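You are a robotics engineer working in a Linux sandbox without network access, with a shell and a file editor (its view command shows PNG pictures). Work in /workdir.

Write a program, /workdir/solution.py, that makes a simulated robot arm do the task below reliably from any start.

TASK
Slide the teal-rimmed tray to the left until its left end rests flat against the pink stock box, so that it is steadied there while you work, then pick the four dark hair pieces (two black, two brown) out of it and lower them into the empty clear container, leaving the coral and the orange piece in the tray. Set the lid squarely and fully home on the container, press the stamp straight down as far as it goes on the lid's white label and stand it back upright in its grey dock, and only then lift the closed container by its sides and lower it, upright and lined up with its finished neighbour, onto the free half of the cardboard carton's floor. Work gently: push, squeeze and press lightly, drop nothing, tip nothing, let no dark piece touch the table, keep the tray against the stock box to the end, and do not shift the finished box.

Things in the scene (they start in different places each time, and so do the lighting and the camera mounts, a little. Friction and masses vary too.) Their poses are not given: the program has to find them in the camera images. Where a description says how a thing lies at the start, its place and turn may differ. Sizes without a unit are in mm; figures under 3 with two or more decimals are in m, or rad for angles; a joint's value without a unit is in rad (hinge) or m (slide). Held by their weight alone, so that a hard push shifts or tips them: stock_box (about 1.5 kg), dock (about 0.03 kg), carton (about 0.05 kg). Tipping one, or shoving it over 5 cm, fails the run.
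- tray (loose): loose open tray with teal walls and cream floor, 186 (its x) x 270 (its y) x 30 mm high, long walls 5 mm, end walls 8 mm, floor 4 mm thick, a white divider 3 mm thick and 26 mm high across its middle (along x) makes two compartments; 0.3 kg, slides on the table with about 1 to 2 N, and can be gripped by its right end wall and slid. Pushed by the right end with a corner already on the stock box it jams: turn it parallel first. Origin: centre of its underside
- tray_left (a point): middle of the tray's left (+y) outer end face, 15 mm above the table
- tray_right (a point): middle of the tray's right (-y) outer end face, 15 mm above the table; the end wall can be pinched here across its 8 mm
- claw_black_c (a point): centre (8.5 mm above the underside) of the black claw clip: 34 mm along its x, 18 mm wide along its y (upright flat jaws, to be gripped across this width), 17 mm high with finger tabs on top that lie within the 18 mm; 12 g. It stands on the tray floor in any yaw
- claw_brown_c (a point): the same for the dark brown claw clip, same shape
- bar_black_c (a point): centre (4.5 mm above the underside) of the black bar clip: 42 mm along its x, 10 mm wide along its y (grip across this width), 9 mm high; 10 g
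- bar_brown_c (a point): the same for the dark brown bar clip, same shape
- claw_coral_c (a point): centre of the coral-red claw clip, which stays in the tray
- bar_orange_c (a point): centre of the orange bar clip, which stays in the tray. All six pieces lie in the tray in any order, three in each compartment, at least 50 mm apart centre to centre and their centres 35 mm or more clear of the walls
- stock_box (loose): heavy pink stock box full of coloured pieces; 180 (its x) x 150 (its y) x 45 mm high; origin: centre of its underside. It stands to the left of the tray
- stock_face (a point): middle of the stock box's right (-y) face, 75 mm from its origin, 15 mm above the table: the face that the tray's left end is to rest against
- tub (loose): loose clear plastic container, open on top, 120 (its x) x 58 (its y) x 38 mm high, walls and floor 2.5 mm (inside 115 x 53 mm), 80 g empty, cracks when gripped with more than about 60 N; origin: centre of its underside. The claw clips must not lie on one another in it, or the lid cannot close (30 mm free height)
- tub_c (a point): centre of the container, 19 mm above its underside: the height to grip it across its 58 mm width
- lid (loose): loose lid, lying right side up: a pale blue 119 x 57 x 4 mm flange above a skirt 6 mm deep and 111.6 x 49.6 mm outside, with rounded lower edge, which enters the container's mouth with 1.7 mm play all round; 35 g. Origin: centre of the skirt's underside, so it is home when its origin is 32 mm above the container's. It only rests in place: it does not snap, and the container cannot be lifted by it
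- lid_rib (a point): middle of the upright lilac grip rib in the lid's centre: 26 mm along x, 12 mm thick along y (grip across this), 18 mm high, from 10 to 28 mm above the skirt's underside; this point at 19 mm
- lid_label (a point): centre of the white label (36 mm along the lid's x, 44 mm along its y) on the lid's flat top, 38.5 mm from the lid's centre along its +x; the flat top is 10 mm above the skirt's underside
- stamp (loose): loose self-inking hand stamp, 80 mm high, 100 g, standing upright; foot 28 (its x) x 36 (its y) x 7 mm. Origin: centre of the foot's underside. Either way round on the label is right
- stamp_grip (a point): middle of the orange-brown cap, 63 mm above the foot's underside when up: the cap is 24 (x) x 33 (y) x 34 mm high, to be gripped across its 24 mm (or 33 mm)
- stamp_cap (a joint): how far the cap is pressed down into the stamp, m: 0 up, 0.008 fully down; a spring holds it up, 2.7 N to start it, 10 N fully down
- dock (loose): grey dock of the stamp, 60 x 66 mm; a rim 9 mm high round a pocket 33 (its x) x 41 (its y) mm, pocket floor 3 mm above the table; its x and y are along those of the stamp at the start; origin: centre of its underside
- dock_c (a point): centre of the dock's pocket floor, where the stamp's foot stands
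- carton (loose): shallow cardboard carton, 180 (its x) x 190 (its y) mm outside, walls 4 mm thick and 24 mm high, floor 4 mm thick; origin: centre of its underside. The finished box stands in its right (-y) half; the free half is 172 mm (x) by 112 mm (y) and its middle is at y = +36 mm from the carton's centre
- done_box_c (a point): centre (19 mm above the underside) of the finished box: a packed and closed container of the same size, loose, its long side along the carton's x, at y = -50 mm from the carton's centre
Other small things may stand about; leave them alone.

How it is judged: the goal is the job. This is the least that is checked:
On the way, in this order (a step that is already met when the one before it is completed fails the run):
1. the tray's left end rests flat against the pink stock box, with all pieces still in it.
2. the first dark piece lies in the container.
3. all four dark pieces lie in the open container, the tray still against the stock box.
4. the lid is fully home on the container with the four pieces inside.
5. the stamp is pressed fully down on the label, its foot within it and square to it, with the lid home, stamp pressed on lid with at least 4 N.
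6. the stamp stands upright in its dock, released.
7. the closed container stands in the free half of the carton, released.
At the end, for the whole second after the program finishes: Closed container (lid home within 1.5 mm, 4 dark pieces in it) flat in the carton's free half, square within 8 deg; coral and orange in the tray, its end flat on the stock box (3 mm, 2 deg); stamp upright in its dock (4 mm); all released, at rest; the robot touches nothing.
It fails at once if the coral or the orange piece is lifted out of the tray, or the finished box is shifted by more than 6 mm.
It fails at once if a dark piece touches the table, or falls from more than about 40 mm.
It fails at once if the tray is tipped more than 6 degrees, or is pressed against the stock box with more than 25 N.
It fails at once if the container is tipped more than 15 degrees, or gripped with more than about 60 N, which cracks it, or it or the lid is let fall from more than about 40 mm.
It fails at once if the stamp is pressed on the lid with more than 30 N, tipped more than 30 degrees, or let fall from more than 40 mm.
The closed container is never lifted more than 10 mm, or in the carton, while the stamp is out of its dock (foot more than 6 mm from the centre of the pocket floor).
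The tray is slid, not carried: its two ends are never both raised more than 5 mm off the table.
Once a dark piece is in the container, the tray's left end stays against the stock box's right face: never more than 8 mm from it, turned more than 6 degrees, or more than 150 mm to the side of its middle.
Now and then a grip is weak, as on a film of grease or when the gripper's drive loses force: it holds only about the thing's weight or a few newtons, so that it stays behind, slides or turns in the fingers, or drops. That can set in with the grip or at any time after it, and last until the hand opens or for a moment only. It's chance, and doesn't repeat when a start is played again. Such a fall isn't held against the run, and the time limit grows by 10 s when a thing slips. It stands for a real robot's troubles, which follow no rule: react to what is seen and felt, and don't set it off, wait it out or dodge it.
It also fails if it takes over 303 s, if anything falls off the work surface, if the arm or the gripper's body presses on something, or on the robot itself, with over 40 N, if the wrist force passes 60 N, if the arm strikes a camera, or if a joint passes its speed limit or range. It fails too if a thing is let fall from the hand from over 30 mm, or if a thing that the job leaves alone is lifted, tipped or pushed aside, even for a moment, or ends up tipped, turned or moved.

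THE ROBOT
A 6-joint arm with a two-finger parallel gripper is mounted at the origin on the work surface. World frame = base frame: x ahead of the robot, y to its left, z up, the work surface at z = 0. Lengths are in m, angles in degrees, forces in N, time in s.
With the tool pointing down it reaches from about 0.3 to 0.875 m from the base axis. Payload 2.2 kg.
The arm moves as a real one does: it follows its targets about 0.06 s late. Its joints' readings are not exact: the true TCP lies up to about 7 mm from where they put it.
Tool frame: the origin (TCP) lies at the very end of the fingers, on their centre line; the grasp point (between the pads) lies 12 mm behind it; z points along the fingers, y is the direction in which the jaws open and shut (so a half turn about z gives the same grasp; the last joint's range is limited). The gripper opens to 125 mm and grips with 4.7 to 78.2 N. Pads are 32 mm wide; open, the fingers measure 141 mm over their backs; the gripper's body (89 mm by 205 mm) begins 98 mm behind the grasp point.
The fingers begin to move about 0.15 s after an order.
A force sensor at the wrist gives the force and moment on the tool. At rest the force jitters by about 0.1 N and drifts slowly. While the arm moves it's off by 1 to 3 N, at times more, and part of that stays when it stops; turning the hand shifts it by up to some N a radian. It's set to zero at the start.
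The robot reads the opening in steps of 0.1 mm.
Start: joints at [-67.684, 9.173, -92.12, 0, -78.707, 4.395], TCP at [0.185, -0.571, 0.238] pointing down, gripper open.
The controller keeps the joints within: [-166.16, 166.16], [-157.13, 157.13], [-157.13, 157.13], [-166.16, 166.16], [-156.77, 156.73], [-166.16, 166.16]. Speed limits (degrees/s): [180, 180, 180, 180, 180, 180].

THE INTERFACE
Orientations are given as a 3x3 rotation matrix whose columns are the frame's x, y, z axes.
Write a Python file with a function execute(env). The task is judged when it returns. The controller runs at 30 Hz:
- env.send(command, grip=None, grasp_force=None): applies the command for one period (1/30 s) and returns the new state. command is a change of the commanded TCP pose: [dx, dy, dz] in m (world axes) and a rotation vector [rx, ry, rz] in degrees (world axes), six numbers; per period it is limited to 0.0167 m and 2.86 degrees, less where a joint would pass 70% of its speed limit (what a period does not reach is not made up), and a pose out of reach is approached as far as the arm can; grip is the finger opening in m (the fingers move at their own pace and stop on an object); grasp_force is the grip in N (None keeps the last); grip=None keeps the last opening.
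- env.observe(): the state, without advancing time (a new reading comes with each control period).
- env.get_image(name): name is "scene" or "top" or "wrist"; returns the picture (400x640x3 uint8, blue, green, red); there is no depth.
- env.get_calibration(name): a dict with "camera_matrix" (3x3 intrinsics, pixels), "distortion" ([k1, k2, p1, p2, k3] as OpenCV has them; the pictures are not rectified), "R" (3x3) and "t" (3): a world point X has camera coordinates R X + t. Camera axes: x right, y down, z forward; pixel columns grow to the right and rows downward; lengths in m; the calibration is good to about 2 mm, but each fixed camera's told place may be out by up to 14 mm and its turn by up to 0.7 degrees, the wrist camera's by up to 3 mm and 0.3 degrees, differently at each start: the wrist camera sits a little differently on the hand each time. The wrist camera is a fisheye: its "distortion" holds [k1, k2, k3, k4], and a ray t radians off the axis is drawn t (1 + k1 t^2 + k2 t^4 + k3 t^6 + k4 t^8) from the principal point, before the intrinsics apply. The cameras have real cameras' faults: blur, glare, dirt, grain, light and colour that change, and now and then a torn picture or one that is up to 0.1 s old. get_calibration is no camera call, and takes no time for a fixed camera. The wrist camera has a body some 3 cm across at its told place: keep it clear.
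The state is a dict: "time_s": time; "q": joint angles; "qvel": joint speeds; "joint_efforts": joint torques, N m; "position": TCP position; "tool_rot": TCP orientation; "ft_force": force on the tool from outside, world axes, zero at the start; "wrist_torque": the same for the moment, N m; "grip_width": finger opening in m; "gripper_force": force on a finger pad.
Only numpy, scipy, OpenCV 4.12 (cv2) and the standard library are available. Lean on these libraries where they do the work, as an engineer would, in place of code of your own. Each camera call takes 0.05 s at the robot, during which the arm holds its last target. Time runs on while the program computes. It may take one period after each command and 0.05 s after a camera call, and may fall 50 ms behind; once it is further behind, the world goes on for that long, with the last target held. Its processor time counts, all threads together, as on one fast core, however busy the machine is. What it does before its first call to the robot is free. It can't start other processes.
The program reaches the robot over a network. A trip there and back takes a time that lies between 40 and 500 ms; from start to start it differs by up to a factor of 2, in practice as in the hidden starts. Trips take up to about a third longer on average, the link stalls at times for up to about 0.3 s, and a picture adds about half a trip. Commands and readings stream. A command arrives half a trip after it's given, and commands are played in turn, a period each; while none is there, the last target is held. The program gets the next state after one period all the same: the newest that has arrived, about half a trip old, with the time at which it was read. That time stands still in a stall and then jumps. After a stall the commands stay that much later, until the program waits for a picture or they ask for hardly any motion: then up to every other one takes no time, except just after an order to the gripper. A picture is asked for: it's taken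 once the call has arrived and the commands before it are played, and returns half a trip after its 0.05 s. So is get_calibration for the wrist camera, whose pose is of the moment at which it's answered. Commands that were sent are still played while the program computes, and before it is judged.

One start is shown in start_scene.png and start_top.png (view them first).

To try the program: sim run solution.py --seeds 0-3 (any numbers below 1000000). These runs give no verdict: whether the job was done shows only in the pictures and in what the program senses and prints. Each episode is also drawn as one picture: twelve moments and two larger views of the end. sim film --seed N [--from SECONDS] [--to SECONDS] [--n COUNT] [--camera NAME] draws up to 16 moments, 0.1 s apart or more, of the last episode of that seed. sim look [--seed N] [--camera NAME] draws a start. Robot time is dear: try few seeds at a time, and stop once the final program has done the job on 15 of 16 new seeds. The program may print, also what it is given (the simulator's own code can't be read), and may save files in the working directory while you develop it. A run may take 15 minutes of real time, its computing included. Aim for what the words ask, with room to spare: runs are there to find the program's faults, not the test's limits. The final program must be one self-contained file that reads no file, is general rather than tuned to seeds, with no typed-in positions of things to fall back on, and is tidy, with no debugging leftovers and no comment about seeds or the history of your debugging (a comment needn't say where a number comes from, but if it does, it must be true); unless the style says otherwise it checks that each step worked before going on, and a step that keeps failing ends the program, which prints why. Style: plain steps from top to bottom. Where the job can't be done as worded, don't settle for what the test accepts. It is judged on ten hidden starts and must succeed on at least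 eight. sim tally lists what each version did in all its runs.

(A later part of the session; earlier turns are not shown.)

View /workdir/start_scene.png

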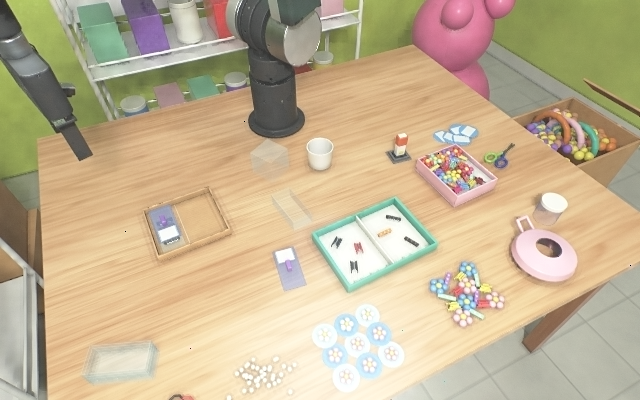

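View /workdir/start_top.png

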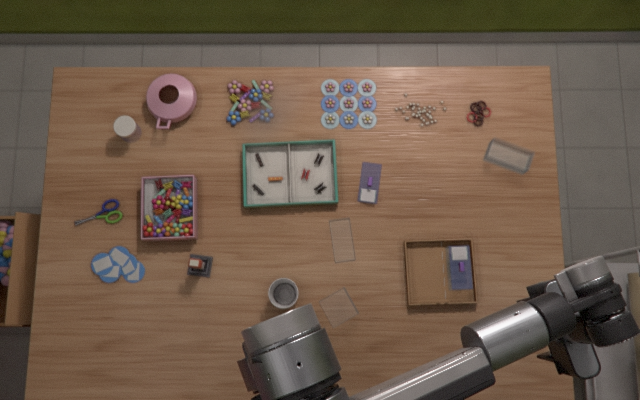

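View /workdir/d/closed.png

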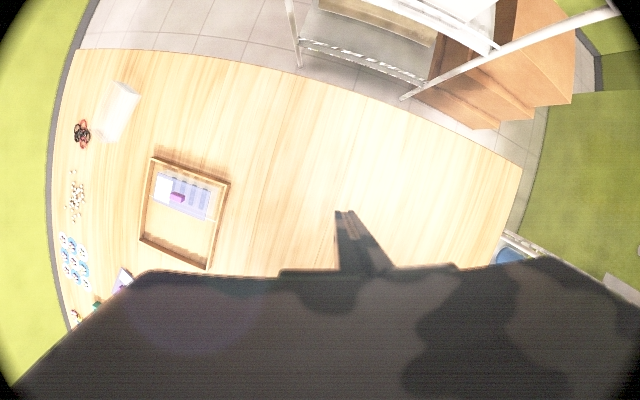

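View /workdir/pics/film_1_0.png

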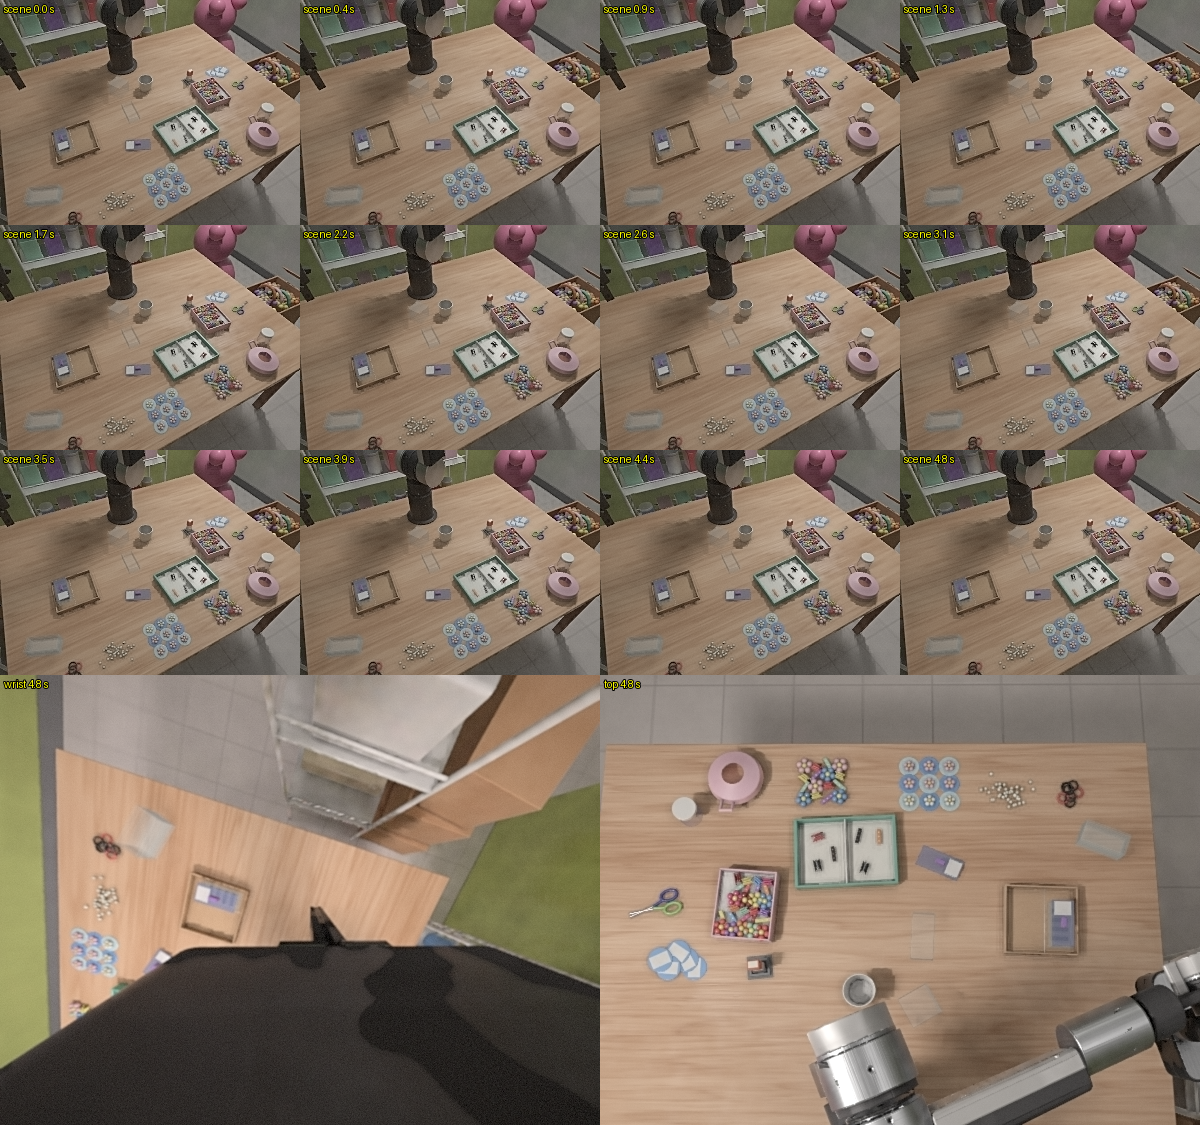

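```bash
cd /workdir; mkdir -p L; for s in $(seq 0 7); do cp pics/look_$((s+1)).png L/top_$s.png; done
for s in $(seq 0 7); do for c in wrist scene; do f=$(sim look --seed $s --camera $c | awk '{print $2}'); cp $f L/${c}_$s.png; done; done
cat > mont.py <<'E'
import cv2,numpy as np,sys
def mont(I,n=2,out='m.png'):
    h=max(i.shape[0] for i in I);w=max(i.shape[1] for i in I)
    I=[cv2.copyMakeBorder(i if i.ndim==3 else cv2.cvtColor(i,cv2.COLOR_GRAY2BGR),0,h-i.shape[0],0,w-i.shape[1],0) for i in I]
    while len(I)%n: I.append(I[0]*0)
    cv2.imwrite(out,np.vstack([np.hstack(I[i:i+n]) for i in range(0,len(I),n)]))
if __name__=='__main__': mont([cv2.imread(f) for f in sys.argv[3:]],int(sys.argv[2]),sys.argv[1])
E
python3 mont.py m.png 2 L/wrist_*; python3 mont.py m2.png 2 L/scene_*
```

View /workdir/m.png

View /workdir/m2.png

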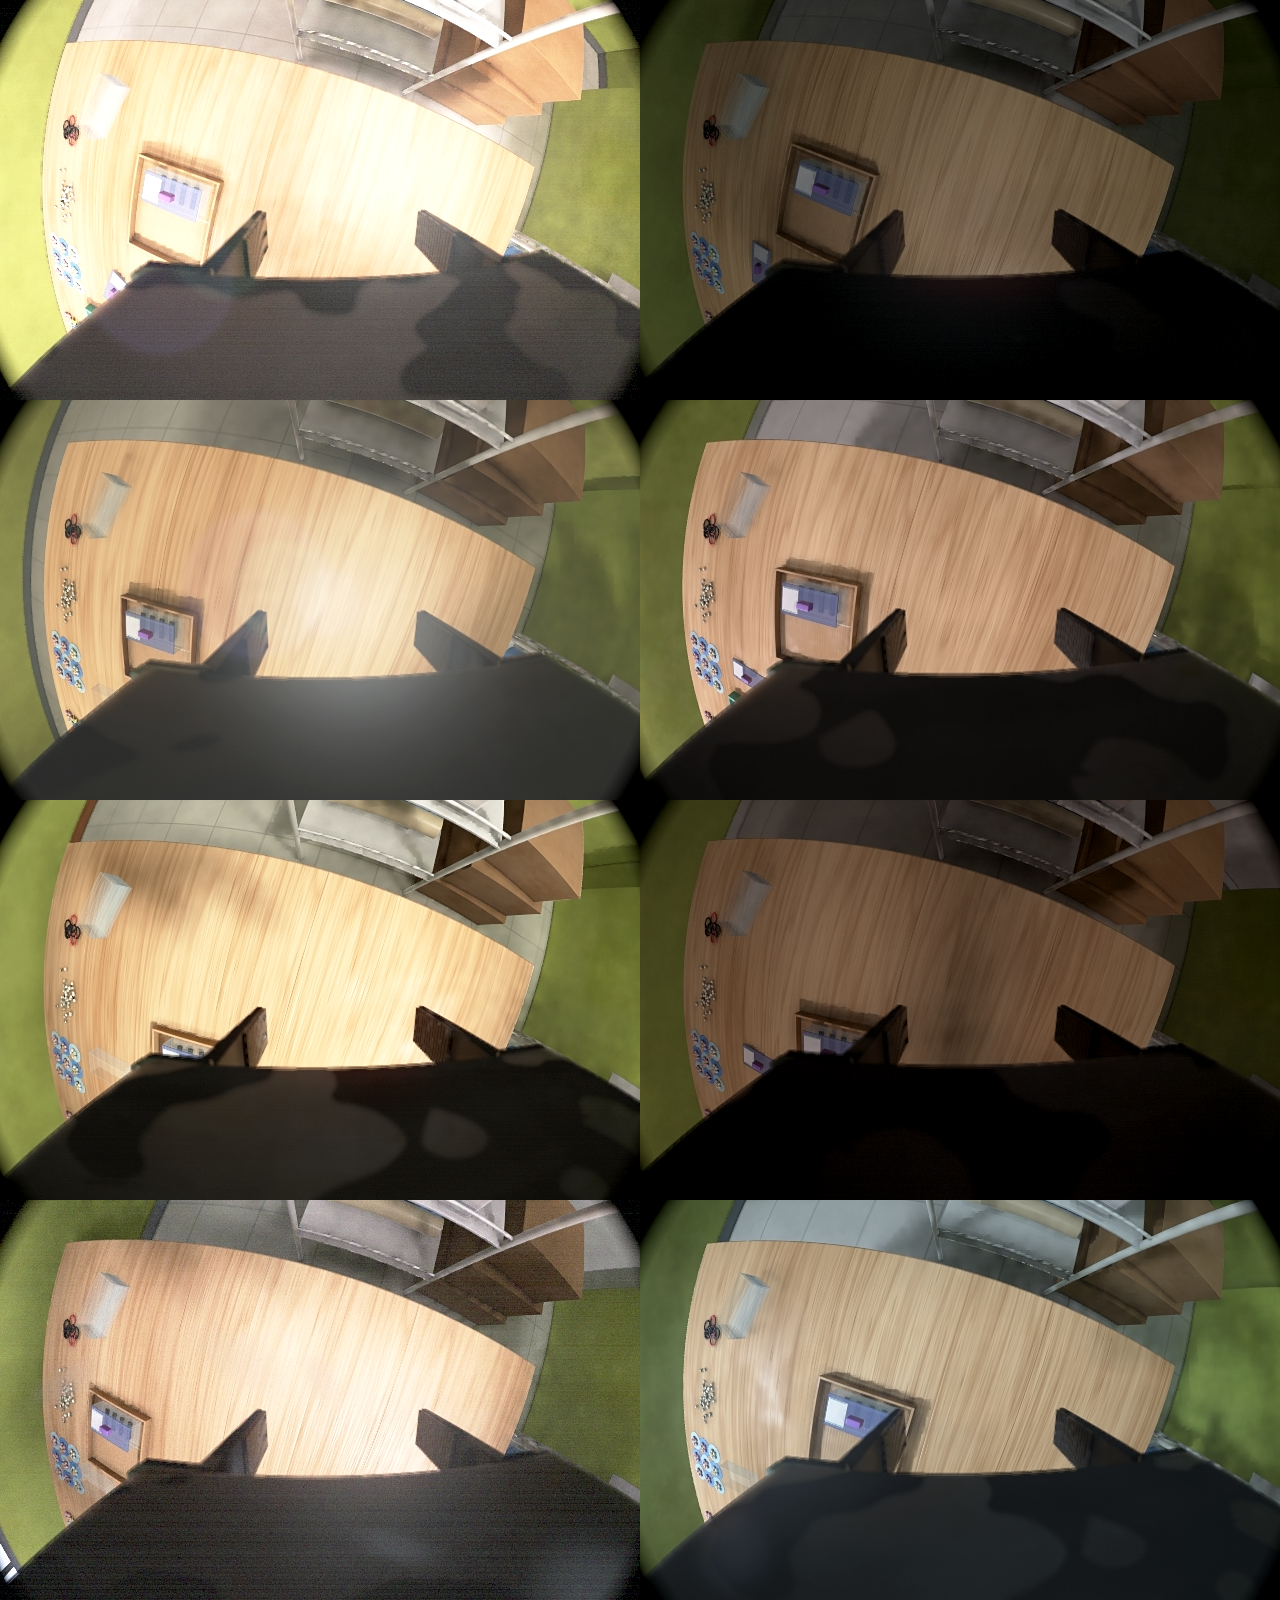

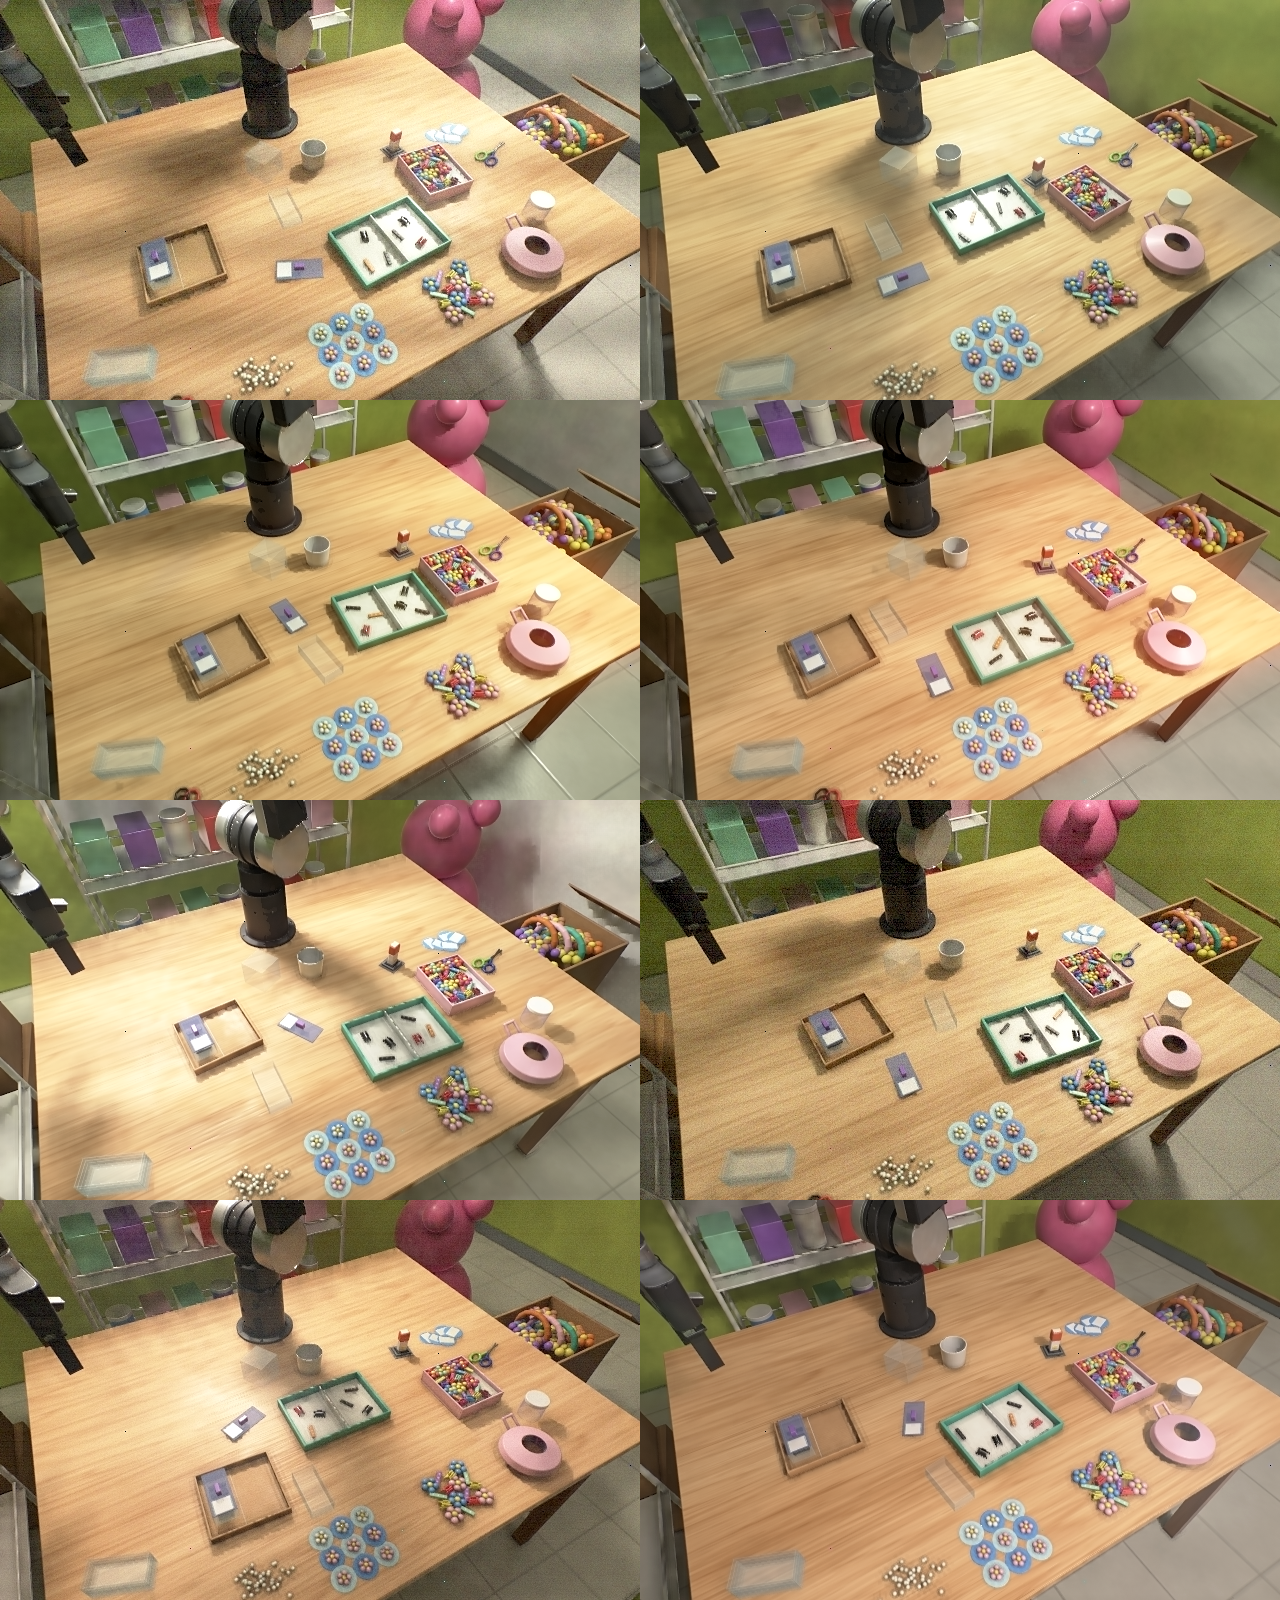

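```bash
cd /workdir; for s in $(seq 8 39); do for c in top; do f=$(sim look --seed $s --camera $c | awk '{print $2}'); cp $f L/${c}_$s.png; done; done
python3 -c "
from mont import *
mont([cv2.imread(f'L/top_{s}.png')[100:330,100:520] for s in range(8,40)],4)"
```

View /workdir/m.png

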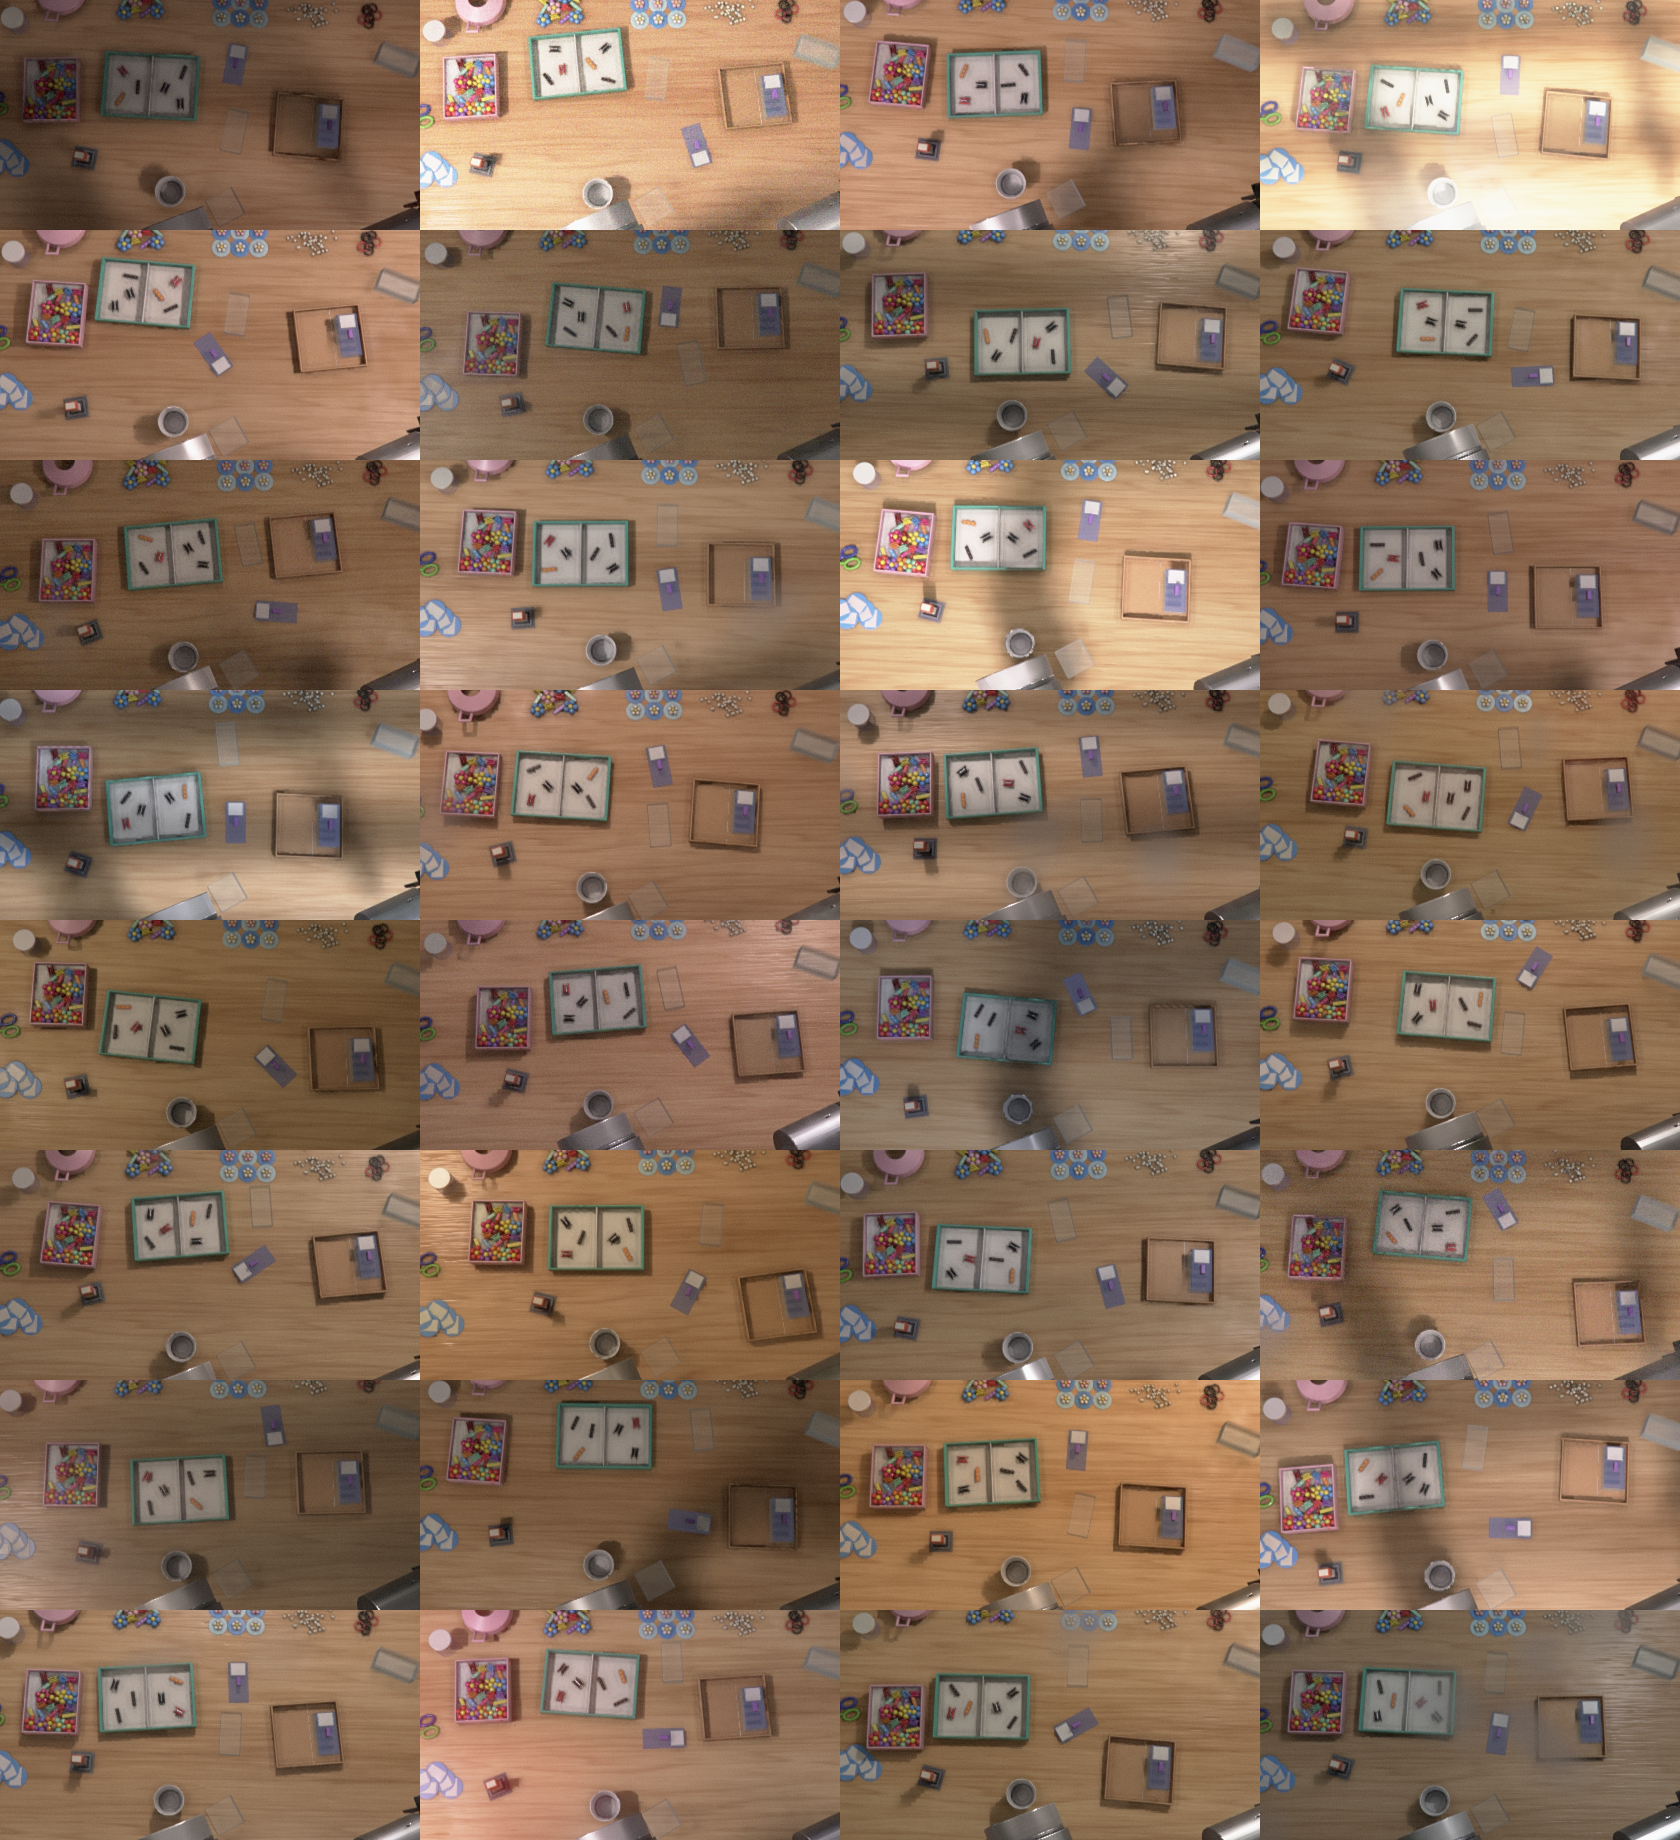

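```bash
cd /workdir; cat > p1.py <<'E'
import numpy as np, cv2, pickle
from scipy.spatial.transform import Rotation as Ro
np.set_printoptions(precision=4,suppress=True)
LAB={0:dict(tub=(332,241),lid=(348,173),carton=(443,227),tray=(261,161),stock=(166,211),stamp=(181,270)),
 5:dict(tub=(321,227),lid=(379,180),carton=(410,249),tray=(248,162),stock=(151,197),stamp=(185,270)),
 6:dict(tub=(347,153),lid=(370,254),carton=(400,178),tray=(283,224),stock=(151,184),stamp=(167,268)),
 2:dict(tub=(334,170),lid=(338,232),carton=(411,221),tray=(250,190),stock=(158,192),stamp=(184,257))}
def execute(env):
    top=env.get_image('top')
    seed=min(LAB,key=lambda s:np.abs(cv2.imread(f'L/top_{s}.png').astype(float)-top).mean())
    D=dict(cal={n:env.get_calibration(n) for n in('top','scene')},top=[env.get_image('top') for _ in range(3)],scene=[env.get_image('scene') for _ in range(3)],w=[],log=[])
    def send(c,**k):
        s=env.send(c,**k);D['log'].append((np.array(c),s));return s
    for i in range(30): s=send([0]*6)
    print(s['position'])
    cur=np.r_[s['position'],np.degrees(np.arctan2(s['tool_rot'][1,0],s['tool_rot'][0,0]))]
    def move(g,v=.3):
        nonlocal cur
        d=np.array(g)-cur;n=int(30*max(.6,1.5*np.linalg.norm(d[:3])/v,abs(d[3])/42))
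        u=np.linspace(0,1,n+1);u=np.diff(10*u**3-15*u**4+6*u**5)
        for k in u: send([*(d[:3]*k),0,0,d[3]*k])
        cur=np.array(g,float)
        for i in range(10): s=send([0]*6)
    def shot(n):
        im=env.get_image('wrist');s=env.observe();c=env.get_calibration('wrist');s2=env.observe()
        D['w'].append((n,im,c,s,cur.copy()))
        R=s2['tool_rot'];print(n,cur,(s['position']-cur[:3])*1e3,1e3*R.T@(-c['R'].T@c['t']-s2['position']),Ro.from_matrix(R.T@c['R'].T).as_rotvec(degrees=True),s['ft_force'])
    c=D['cal']['top'];C=-c['R'].T@c['t'];print(seed,C,c['camera_matrix'].ravel())
    def w(px,z):
        r=c['R'].T@np.linalg.solve(c['camera_matrix'],[*px,1]);return (C+r*(z-C[2])/r[2])[:2]
    P={k:w(v,.02) for k,v in LAB[seed].items()}
    for k,views in (('carton',[(.10,-90),(.08,0)]),('lid',[(.07,0)]),('tub',[(.07,0),(.07,-90),(.07,70),(.14,0)]),('tray',[(.12,0),(.06,0),(.12,0)]),('stock',[(.12,0)]),('stamp',[(.12,0),(.11,90)])):
        for z,y in views:
            move([*P[k],z,y]);shot(k)
    if seed==0:
        move([*cur[:2],.16,0]);move([.42,.06,.16,0]);send([0]*6,grip=0.0);move([.42,.06,.02,0]);shot('closed')
        f0=env.observe()['ft_force'][2]
        for i in range(120):
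            s=send([0,0,-.0003,0,0,0]);cur[2]-=.0003
            if cur[2]<.01:print(round(cur[2],4),s['position'][2].round(4),s['ft_force'])
            if s['ft_force'][2]-f0>2.5:break
        for i in range(20):
            s=send([0]*6);print(round(cur[2],4),s['position'][2].round(4),s['ft_force'])
        move([.42,.06,.03,0])
    pickle.dump(D,open(f'd/p1_{seed}.pkl','wb'))
E
sim run p1.py --seeds 0; sim run p1.py --seeds 5-6
```

```text
seed 0: ran (45.93 s)
  peaks (forces smoothed over 0.04 s; joint_speed as a share of its limit): {'wrist_N': 21.84, 'joint_speed': 0.44}
  printed:
    [ 0.1833 -0.5652  0.2292]
    0 [ 0.1997 -0.0584  1.6974] [604.8   0.  310.6   0.  604.8 207.8   0.    0.    1. ]
    carton [  0.4507  -0.4328   0.1    -90.    ] [ 1.415  -5.4186  9.0494] [  66.0884  -21.2199 -204.0081] [-9.3991 -9.4948 89.6799] [ 0.1005  0.1878 -0.4206]
    carton [ 0.4507 -0.4328  0.08    0.    ] [ 1.3181 -5.8317  9.4205] [  66.0884  -21.2186 -204.0104] [-9.3992 -9.4944 89.68  ] [-0.914  -0.2217 -0.2788]
    lid [ 0.6098 -0.1702  0.07    0.    ] [ 1.3302 -5.8794  9.4523] [  66.0879  -21.2221 -204.0095] [-9.3991 -9.4946 89.6797] [-1.2194 -0.4765 -0.3977]
    tub [ 0.4152 -0.1208  0.07    0.    ] [ 1.2354 -5.7455  9.0426] [  66.089   -21.2199 -204.0089] [-9.3991 -9.4946 89.6799] [-0.8235 -0.4284 -0.1533]
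    tub [  0.4152  -0.1208   0.07   -90.    ] [ 1.2868 -5.6781  9.2273] [  66.0874  -21.2199 -204.0071] [-9.3994 -9.4947 89.6798] [ 0.1209  0.1809 -0.3994]
    tub [ 0.4152 -0.1208  0.07   70.    ] [ 1.2154 -5.5786  9.2864] [  66.0872  -21.2235 -204.0039] [-9.3986 -9.4954 89.6799] [-0.8611 -1.3105 -0.3211]
    tub [ 0.4152 -0.1208  0.14    0.    ] [ 1.3562 -5.551   9.4309] [  66.0878  -21.2199 -204.0077] [-9.3992 -9.4948 89.68  ] [-1.2347 -0.074  -0.5343]
    tray [0.6483 0.0779 0.12   0.    ] [ 1.0501 -6.0293  9.1034] [  66.0867  -21.2201 -204.0059] [-9.3995 -9.4949 89.6799] [-1.1875 -0.2782 -0.1745]
    tray [0.6483 0.0779 0.06   0.    ] [ 1.0546 -5.5858  8.963 ] [  66.0875  -21.2209 -204.0067] [-9.3993 -9.4948 89.6798] [-1.0378 -0.3663 -0.093 ]
    tray [0.6483 0.0779 0.12   0.    ] [ 1.4651 -5.4018  9.5427] [  66.092   -21.2155 -204.0129] [-9.3989 -9.4944 89.6803] [-1.1036 -0.2445 -0.3335]
    stock [0.5064 0.3453 0.12   0.    ] [ 1.3367 -5.6115  9.3251] [  66.0944  -21.2108 -204.0076] [-9.3991 -9.4944 89.6806] [-1.1032 -0.0852 -0.2844]
    stamp [0.3399 0.2987 0.12   0.    ] [ 1.1294 -5.8479  8.8148] [  66.0909  -21.2267 -204.0175] [-9.3977 -9.4951 89.6797] [-1.0154 -0.3065 -0.4515]
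    stamp [ 0.3399  0.2987  0.11   90.    ] [ 1.4636 -5.7649  9.4058] [  66.0876  -21.2195 -204.0083] [-9.3993 -9.4947 89.6799] [-0.6362 -1.2534 -0.0696]
    closed [0.42 0.06 0.02 0.  ] [ 2.8437 -5.2308 10.4299] [  66.088   -21.2202 -204.008 ] [-9.3991 -9.4947 89.6799] [-0.6581 -0.0273 -0.3177]
    0.0098 0.021 [-0.9119 -0.1853 -0.0852]
    0.0095 0.0206 [-1.125  -0.1616 -0.1548]
    0.0092 0.0203 [-1.2475 -0.101  -0.0445]
    0.0089 0.02 [-1.1971  0.0102 -0.1526]
    0.0086 0.0198 [-1.0339 -0.1468 -0.2525]
    0.0083 0.0195 [-1.     -0.1307 -0.1074]
    0.008 0.0192 [-1.1263 -0.1252 -0.1467]
    0.0077 0.0188 [-1.1041 -0.1372 -0.0846]
    0.0074 0.0186 [-0.978   0.0335 -0.0755]
    0.0071 0.0182 [-0.9499 -0.2105 -0.0699]
    0.0068 0.018 [-1.026  -0.1617 -0.0205]
    0.0065 0.0176 [-1.0172 -0.1202 -0.101 ]
    0.0062 0.0173 [-1.0432  0.0454 -0.1685]
    0.0059 0.0171 [-1.015  -0.0281 -0.2288]
    0.0056 0.0167 [-1.0094 -0.1679 -0.1419]
    0.0053 0.0164 [-0.9987 -0.323  -0.0108]
    0.005 0.0161 [-1.123  -0.2397  0.0264]
    0.0047 0.0158 [-1.1404 -0.13   -0.143 ]
    0.0044 0.0155 [-1.1409 -0.1931 -0.1447]
    0.0041 0.0152 [-1.225  -0.0405 -0.0975]
    0.0038 0.0149 [-1.1957  0.0469 -0.186 ]
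    0.0035 0.0147 [-1.1869 -0.0011 -0.1009]
    0.0032 0.0144 [-1.2352 -0.0997 -0.22  ]
    0.0029 0.0141 [-1.0787 -0.1665 -0.0995]
    0.0026 0.0138 [-1.1746 -0.2966 -0.0475]
    0.0023 0.0134 [-1.2206 -0.139  -0.0804]
    0.002 0.0131 [-1.1292 -0.2067 -0.0354]
    0.0017 0.0129 [-1.1732 -0.2907  0.0689]
    0.0014 0.0125 [-1.1779 -0.0773 -0.0218]
    0.0011 0.0123 [-0.9555 -0.3297 -0.0926]
    0.0008 0.012 [-1.0537 -0.2247 -0.1244]
    0.0005 0.0117 [-1.0207 -0.1723 -0.1131]
    0.0002 0.0113 [-0.9223 -0.2097 -0.2215]
    -0.0001 0.011 [-0.8941 -0.141  -0.2422]
    -0.0004 0.0107 [-1.0134 -0.0979 -0.0848]
    -0.0007 0.0104 [-1.0467 -0.1364 -0.3088]
    -0.001 0.0101 [-1.0122 -0.274  -0.1994]
    -0.0013 0.0099 [-0.8035 -0.1037 -0.3085]
    -0.0016 0.0095 [-0.9092 -0.1869 -0.2718]
    -0.0019 0.0092 [-1.1073 -0.0742 -0.3078]
    -0.0022 0.0089 [-1.0654 -0.228  -0.0894]
    -0.0025 0.0086 [-0.9806 -0.2345 -0.0347]
    -0.0028 0.0084 [-1.1316 -0.2653 -0.1862]
    -0.0031 0.008 [-1.097  -0.0525 -0.2701]
    -0.0034 0.0077 [-1.0131 -0.1535 -0.222 ]
    -0.0037 0.0075 [-1.1472 -0.1987 -0.2071]
    -0.004 0.0071 [-1.1467 -0.0968 -0.1657]
    -0.0043 0.0068 [-1.222   0.0107 -0.0695]
    -0.0046 0.0065 [-1.135  -0.2251 -0.0059]
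    -0.0049 0.0062 [-1.2114 -0.2807 -0.172 ]
    -0.0052 0.006 [-1.2914 -0.2501 -0.0753]
    -0.0055 0.0056 [-1.0505 -0.352  -0.0091]
    -0.0058 0.0054 [-0.9768 -0.3386 -0.0457]
    -0.0061 0.005 [-1.0356 -0.3472 -0.1899]
    -0.0064 0.0047 [-0.9254 -0.2128 -0.1573]
    -0.0067 0.0044 [-1.0636 -0.2792 -0.2184]
    -0.007 0.0042 [-0.8677 -0.2169 -0.1302]
    -0.0073 0.0038 [-1.1033 -0.1956 -0.1686]
    -0.0076 0.0035 [-0.9757 -0.3848 -0.2426]
    -0.0079 0.0033 [-0.9688 -0.2824 -0.2271]
    -0.0082 0.0029 [-0.9466 -0.0013 -0.2583]
    -0.0085 0.0026 [-0.9285 -0.1374 -0.0091]
    -0.0088 0.0023 [-0.9514 -0.2294 -0.0251]
    -0.0091 0.002 [-0.9229 -0.3741 -0.1892]
    -0.0094 0.0019 [-0.9668 -0.2883 -0.1487]
    -0.0097 0.0016 [-1.0115 -0.375  -0.1077]
    -0.01 0.0012 [-1.1107 -0.203  -0.0752]
    -0.0103 0.0008 [-1.0595 -0.2795 -0.1355]
    -0.0106 0.0007 [-1.1198 -0.3372 -0.2412]
    -0.0109 0.0003 [-1.1581 -0.3379 -0.0858]
    -0.0112 -0.0 [-1.1258 -0.3363 -0.089 ]
    -0.0115 -0.0004 [-1.3016 -0.3284 -0.1354]
    -0.0118 -0.0005 [-1.1418 -0.3241 -0.0564]
    -0.0121 -0.0008 [-1.1288 -0.2063  0.0406]
    -0.0124 -0.0012 [-0.9139 -0.2432 -0.1277]
    -0.0127 -0.0015 [-0.9299 -0.0772 -0.0169]
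    -0.013 -0.0019 [-1.0482 -0.2171 -0.1196]
    -0.0133 -0.0021 [-1.0541 -0.2155 -0.2089]
    -0.0136 -0.0024 [-0.9507 -0.2686 -0.1597]
    -0.0139 -0.0026 [-0.7712  0.0095 -0.2778]
    -0.0142 -0.003 [-1.0371 -0.0072 -0.1507]
    -0.0145 -0.0031 [-1.2557  0.2396  4.3438]
    -0.0145 -0.0031 [-2.1318  0.0127  2.9583]
    -0.0145 -0.0032 [-3.3579  0.4024 11.0764]
    -0.0145 -0.0032 [-4.3002  0.3961 13.8953]
    -0.0145 -0.0032 [-5.0202  0.5277 16.541 ]
    -0.0145 -0.0032 [-5.7043  0.6794 19.2863]
    -0.0145 -0.0032 [-6.039   0.6198 21.1909]
    -0.0145 -0.0032 [-6.1576  0.8673 21.602 ]
    -0.0145 -0.0032 [-6.099   0.7866 21.5074]
    -0.0145 -0.0032 [-6.1721  0.7878 21.4254]
    -0.0145 -0.0032 [-6.1523  0.8272 21.618 ]
    -0.0145 -0.0032 [-6.1615  0.7341 21.4166]
    -0.0145 -0.0032 [-6.1114  0.6731 21.4337]
    -0.0145 -0.0032 [-6.0704  0.7631 21.556 ]
    -0.0145 -0.0032 [-6.1243  0.722  21.4119]
    -0.0145 -0.0032 [-6.0482  0.6459 21.5659]
    -0.0145 -0.0032 [-6.1063  0.7516 21.4534]
    -0.0145 -0.0032 [-6.1315  0.7981 21.5423]
    -0.0145 -0.0032 [-6.148   0.7861 21.5472]
    -0.0145 -0.0032 [-6.1241  0.7643 21.473 ]
    -0.0145 -0.0032 [-6.0635  0.8224 21.5648]
seed 0 drawn, picture: /workdir/pics/film_2_0.png
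1 run
seed 5: ran (37.94 s, 0.05 s of it while the program computed)
  peaks (forces smoothed over 0.04 s; joint_speed as a share of its limit): {'wrist_N': 4.18, 'joint_speed': 0.44}
  printed:
    [ 0.1833 -0.5652  0.2292]
    5 [ 0.1864 -0.0356  1.702 ] [604.8   0.  310.6   0.  604.8 207.8   0.    0.    1. ]
    carton [  0.3736  -0.3355   0.1    -90.    ] [ 0.9849 -5.192   8.9816] [  66.0831  -21.2268 -204.0072] [-9.3991 -9.4948 89.6793] [-0.0158 -0.1156 -0.4759]
    carton [ 0.3736 -0.3355  0.08    0.    ] [ 1.351  -5.7179  9.3313] [  66.0873  -21.2227 -204.0081] [-9.3993 -9.4947 89.6798] [-0.2799 -0.2933 -0.3278]
    lid [ 0.5732 -0.257   0.07    0.    ] [ 1.3341 -5.4099  9.1574] [  66.0877  -21.223  -204.0073] [-9.3992 -9.4947 89.6798] [-0.2736 -0.1625 -0.3621]
    tub [ 0.4408 -0.088   0.07    0.    ] [ 1.6659 -6.102   9.5513] [  66.0868  -21.2225 -204.0063] [-9.3994 -9.4948 89.6798] [-0.2436 -0.2941 -0.2752]
    tub [  0.4408  -0.088    0.07   -90.    ] [ 1.2854 -5.8412  9.1498] [  66.0876  -21.2228 -204.0072] [-9.3992 -9.4948 89.6799] [-0.0072 -0.0706 -0.3737]
    tub [ 0.4408 -0.088   0.07   70.    ] [ 1.2193 -5.5428  9.178 ] [  66.0874  -21.2219 -204.0071] [-9.3993 -9.4948 89.6798] [ 0.0113 -0.7859 -0.3198]
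    tub [ 0.4408 -0.088   0.14    0.    ] [ 1.3915 -5.6307  9.4989] [  66.088   -21.2226 -204.0083] [-9.3992 -9.4946 89.6799] [-0.3362 -0.3707 -0.6201]
    tray [0.6332 0.1165 0.12   0.    ] [ 1.365  -5.3639  9.4603] [  66.0866  -21.2214 -204.0062] [-9.3993 -9.4949 89.68  ] [-0.4941 -0.289  -0.3532]
    tray [0.6332 0.1165 0.06   0.    ] [ 0.904  -5.707   8.9958] [  66.0875  -21.2227 -204.0069] [-9.3993 -9.4947 89.6797] [-0.522  -0.2731 -0.4204]
    tray [0.6332 0.1165 0.12   0.    ] [ 1.4857 -5.6983  9.5248] [  66.0878  -21.2205 -204.0084] [-9.3992 -9.4947 89.6801] [-0.4607 -0.3669 -0.3592]
    stock [0.5361 0.3909 0.12   0.    ] [ 1.3086 -5.6437  9.4452] [  66.0872  -21.2224 -204.0068] [-9.3993 -9.4948 89.6798] [-0.3478 -0.3307 -0.5013]
    stamp [0.3279 0.2916 0.12   0.    ] [ 1.7885 -5.621   9.4116] [  66.0877  -21.2227 -204.0084] [-9.3991 -9.4946 89.6797] [-0.1238 -0.291  -0.4171]
    stamp [ 0.3279  0.2916  0.11   90.    ] [ 1.2872 -5.7398  9.3218] [  66.0874  -21.2221 -204.0082] [-9.3992 -9.4948 89.6799] [-0.0714 -0.6609 -0.2522]
seed 6: ran (37.66 s)
  peaks (forces smoothed over 0.04 s; joint_speed as a share of its limit): {'wrist_N': 9.25, 'joint_speed': 0.44}
  printed:
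    [ 0.1833 -0.5652  0.2292]
    6 [ 0.21   -0.0596  1.7101] [604.8   0.  310.6   0.  604.8 207.8   0.    0.    1. ]
    carton [  0.6014  -0.3241   0.1    -90.    ] [ 0.9778 -6.0121  9.4545] [  66.0998  -21.2251 -204.0335] [-9.3963 -9.496  89.6804] [-0.3405  0.1606 -0.3427]
    carton [ 0.6014 -0.3241  0.08    0.    ] [ 1.387  -5.6833  9.3313] [  66.0882  -21.2207 -204.0072] [-9.3993 -9.4947 89.6799] [-0.7573 -0.009  -0.0771]
    lid [ 0.3816 -0.2377  0.07    0.    ] [ 1.5569 -5.8247  9.1787] [  66.0882  -21.2216 -204.0065] [-9.3992 -9.4948 89.68  ] [-0.6771 -0.0102 -0.1192]
    tub [ 0.6727 -0.1717  0.07    0.    ] [ 0.994  -5.4863  9.09  ] [  66.0889  -21.2225 -204.0066] [-9.3992 -9.4947 89.6799] [-0.8584 -0.0006 -0.5963]
    tub [  0.6727  -0.1717   0.07   -90.    ] [ 1.0181 -5.6558  9.2072] [  66.0887  -21.2226 -204.0069] [-9.3991 -9.4947 89.6798] [-0.1479  0.0871 -0.3617]
    tub [ 0.6727 -0.1717  0.07   70.    ] [ 1.4368 -5.7246  9.4152] [  66.0882  -21.2218 -204.0075] [-9.3993 -9.4946 89.6799] [-0.9218 -0.5956 -0.3107]
    tub [ 0.6727 -0.1717  0.14    0.    ] [ 1.3884 -5.6912  9.4652] [  66.089   -21.2223 -204.0068] [-9.3992 -9.4947 89.6798] [-0.8705  0.0159 -0.3559]
    tray [0.4624 0.008  0.12   0.    ] [ 1.8886 -5.7211  9.6904] [  66.1065  -21.2155 -204.033 ] [-9.3982 -9.4916 89.68  ] [-0.5619  0.0174 -0.3055]
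    tray [0.4624 0.008  0.06   0.    ] [ 1.011  -5.6951  9.007 ] [  66.0879  -21.2215 -204.0066] [-9.3992 -9.4948 89.68  ] [-0.6781  0.1361 -0.4931]
    tray [0.4624 0.008  0.12   0.    ] [ 1.5736 -5.8457  9.562 ] [  66.0929  -21.2167 -204.0123] [-9.3992 -9.4943 89.6803] [-0.5818  0.1414 -0.2765]
    stock [0.5713 0.387  0.12   0.    ] [ 1.0083 -5.6499  9.0747] [  66.0886  -21.2224 -204.0054] [-9.3992 -9.4947 89.6798] [-0.9056  0.1832 -0.3633]
    stamp [0.3332 0.3278 0.12   0.    ] [ 1.7555 -5.2845  9.5504] [  66.0887  -21.2222 -204.0074] [-9.3992 -9.4947 89.6799] [-0.5801  0.2989 -0.3316]
    stamp [ 0.3332  0.3278  0.11   90.    ] [ 1.3201 -5.7561  9.3169] [  66.0881  -21.2208 -204.0078] [-9.3993 -9.4947 89.68  ] [-0.6879 -0.7302 -0.3623]
seed 5 drawn, picture: /workdir/pics/film_4_5.png
seed 6 drawn, picture: /workdir/pics/film_4_6.png
2 run
```

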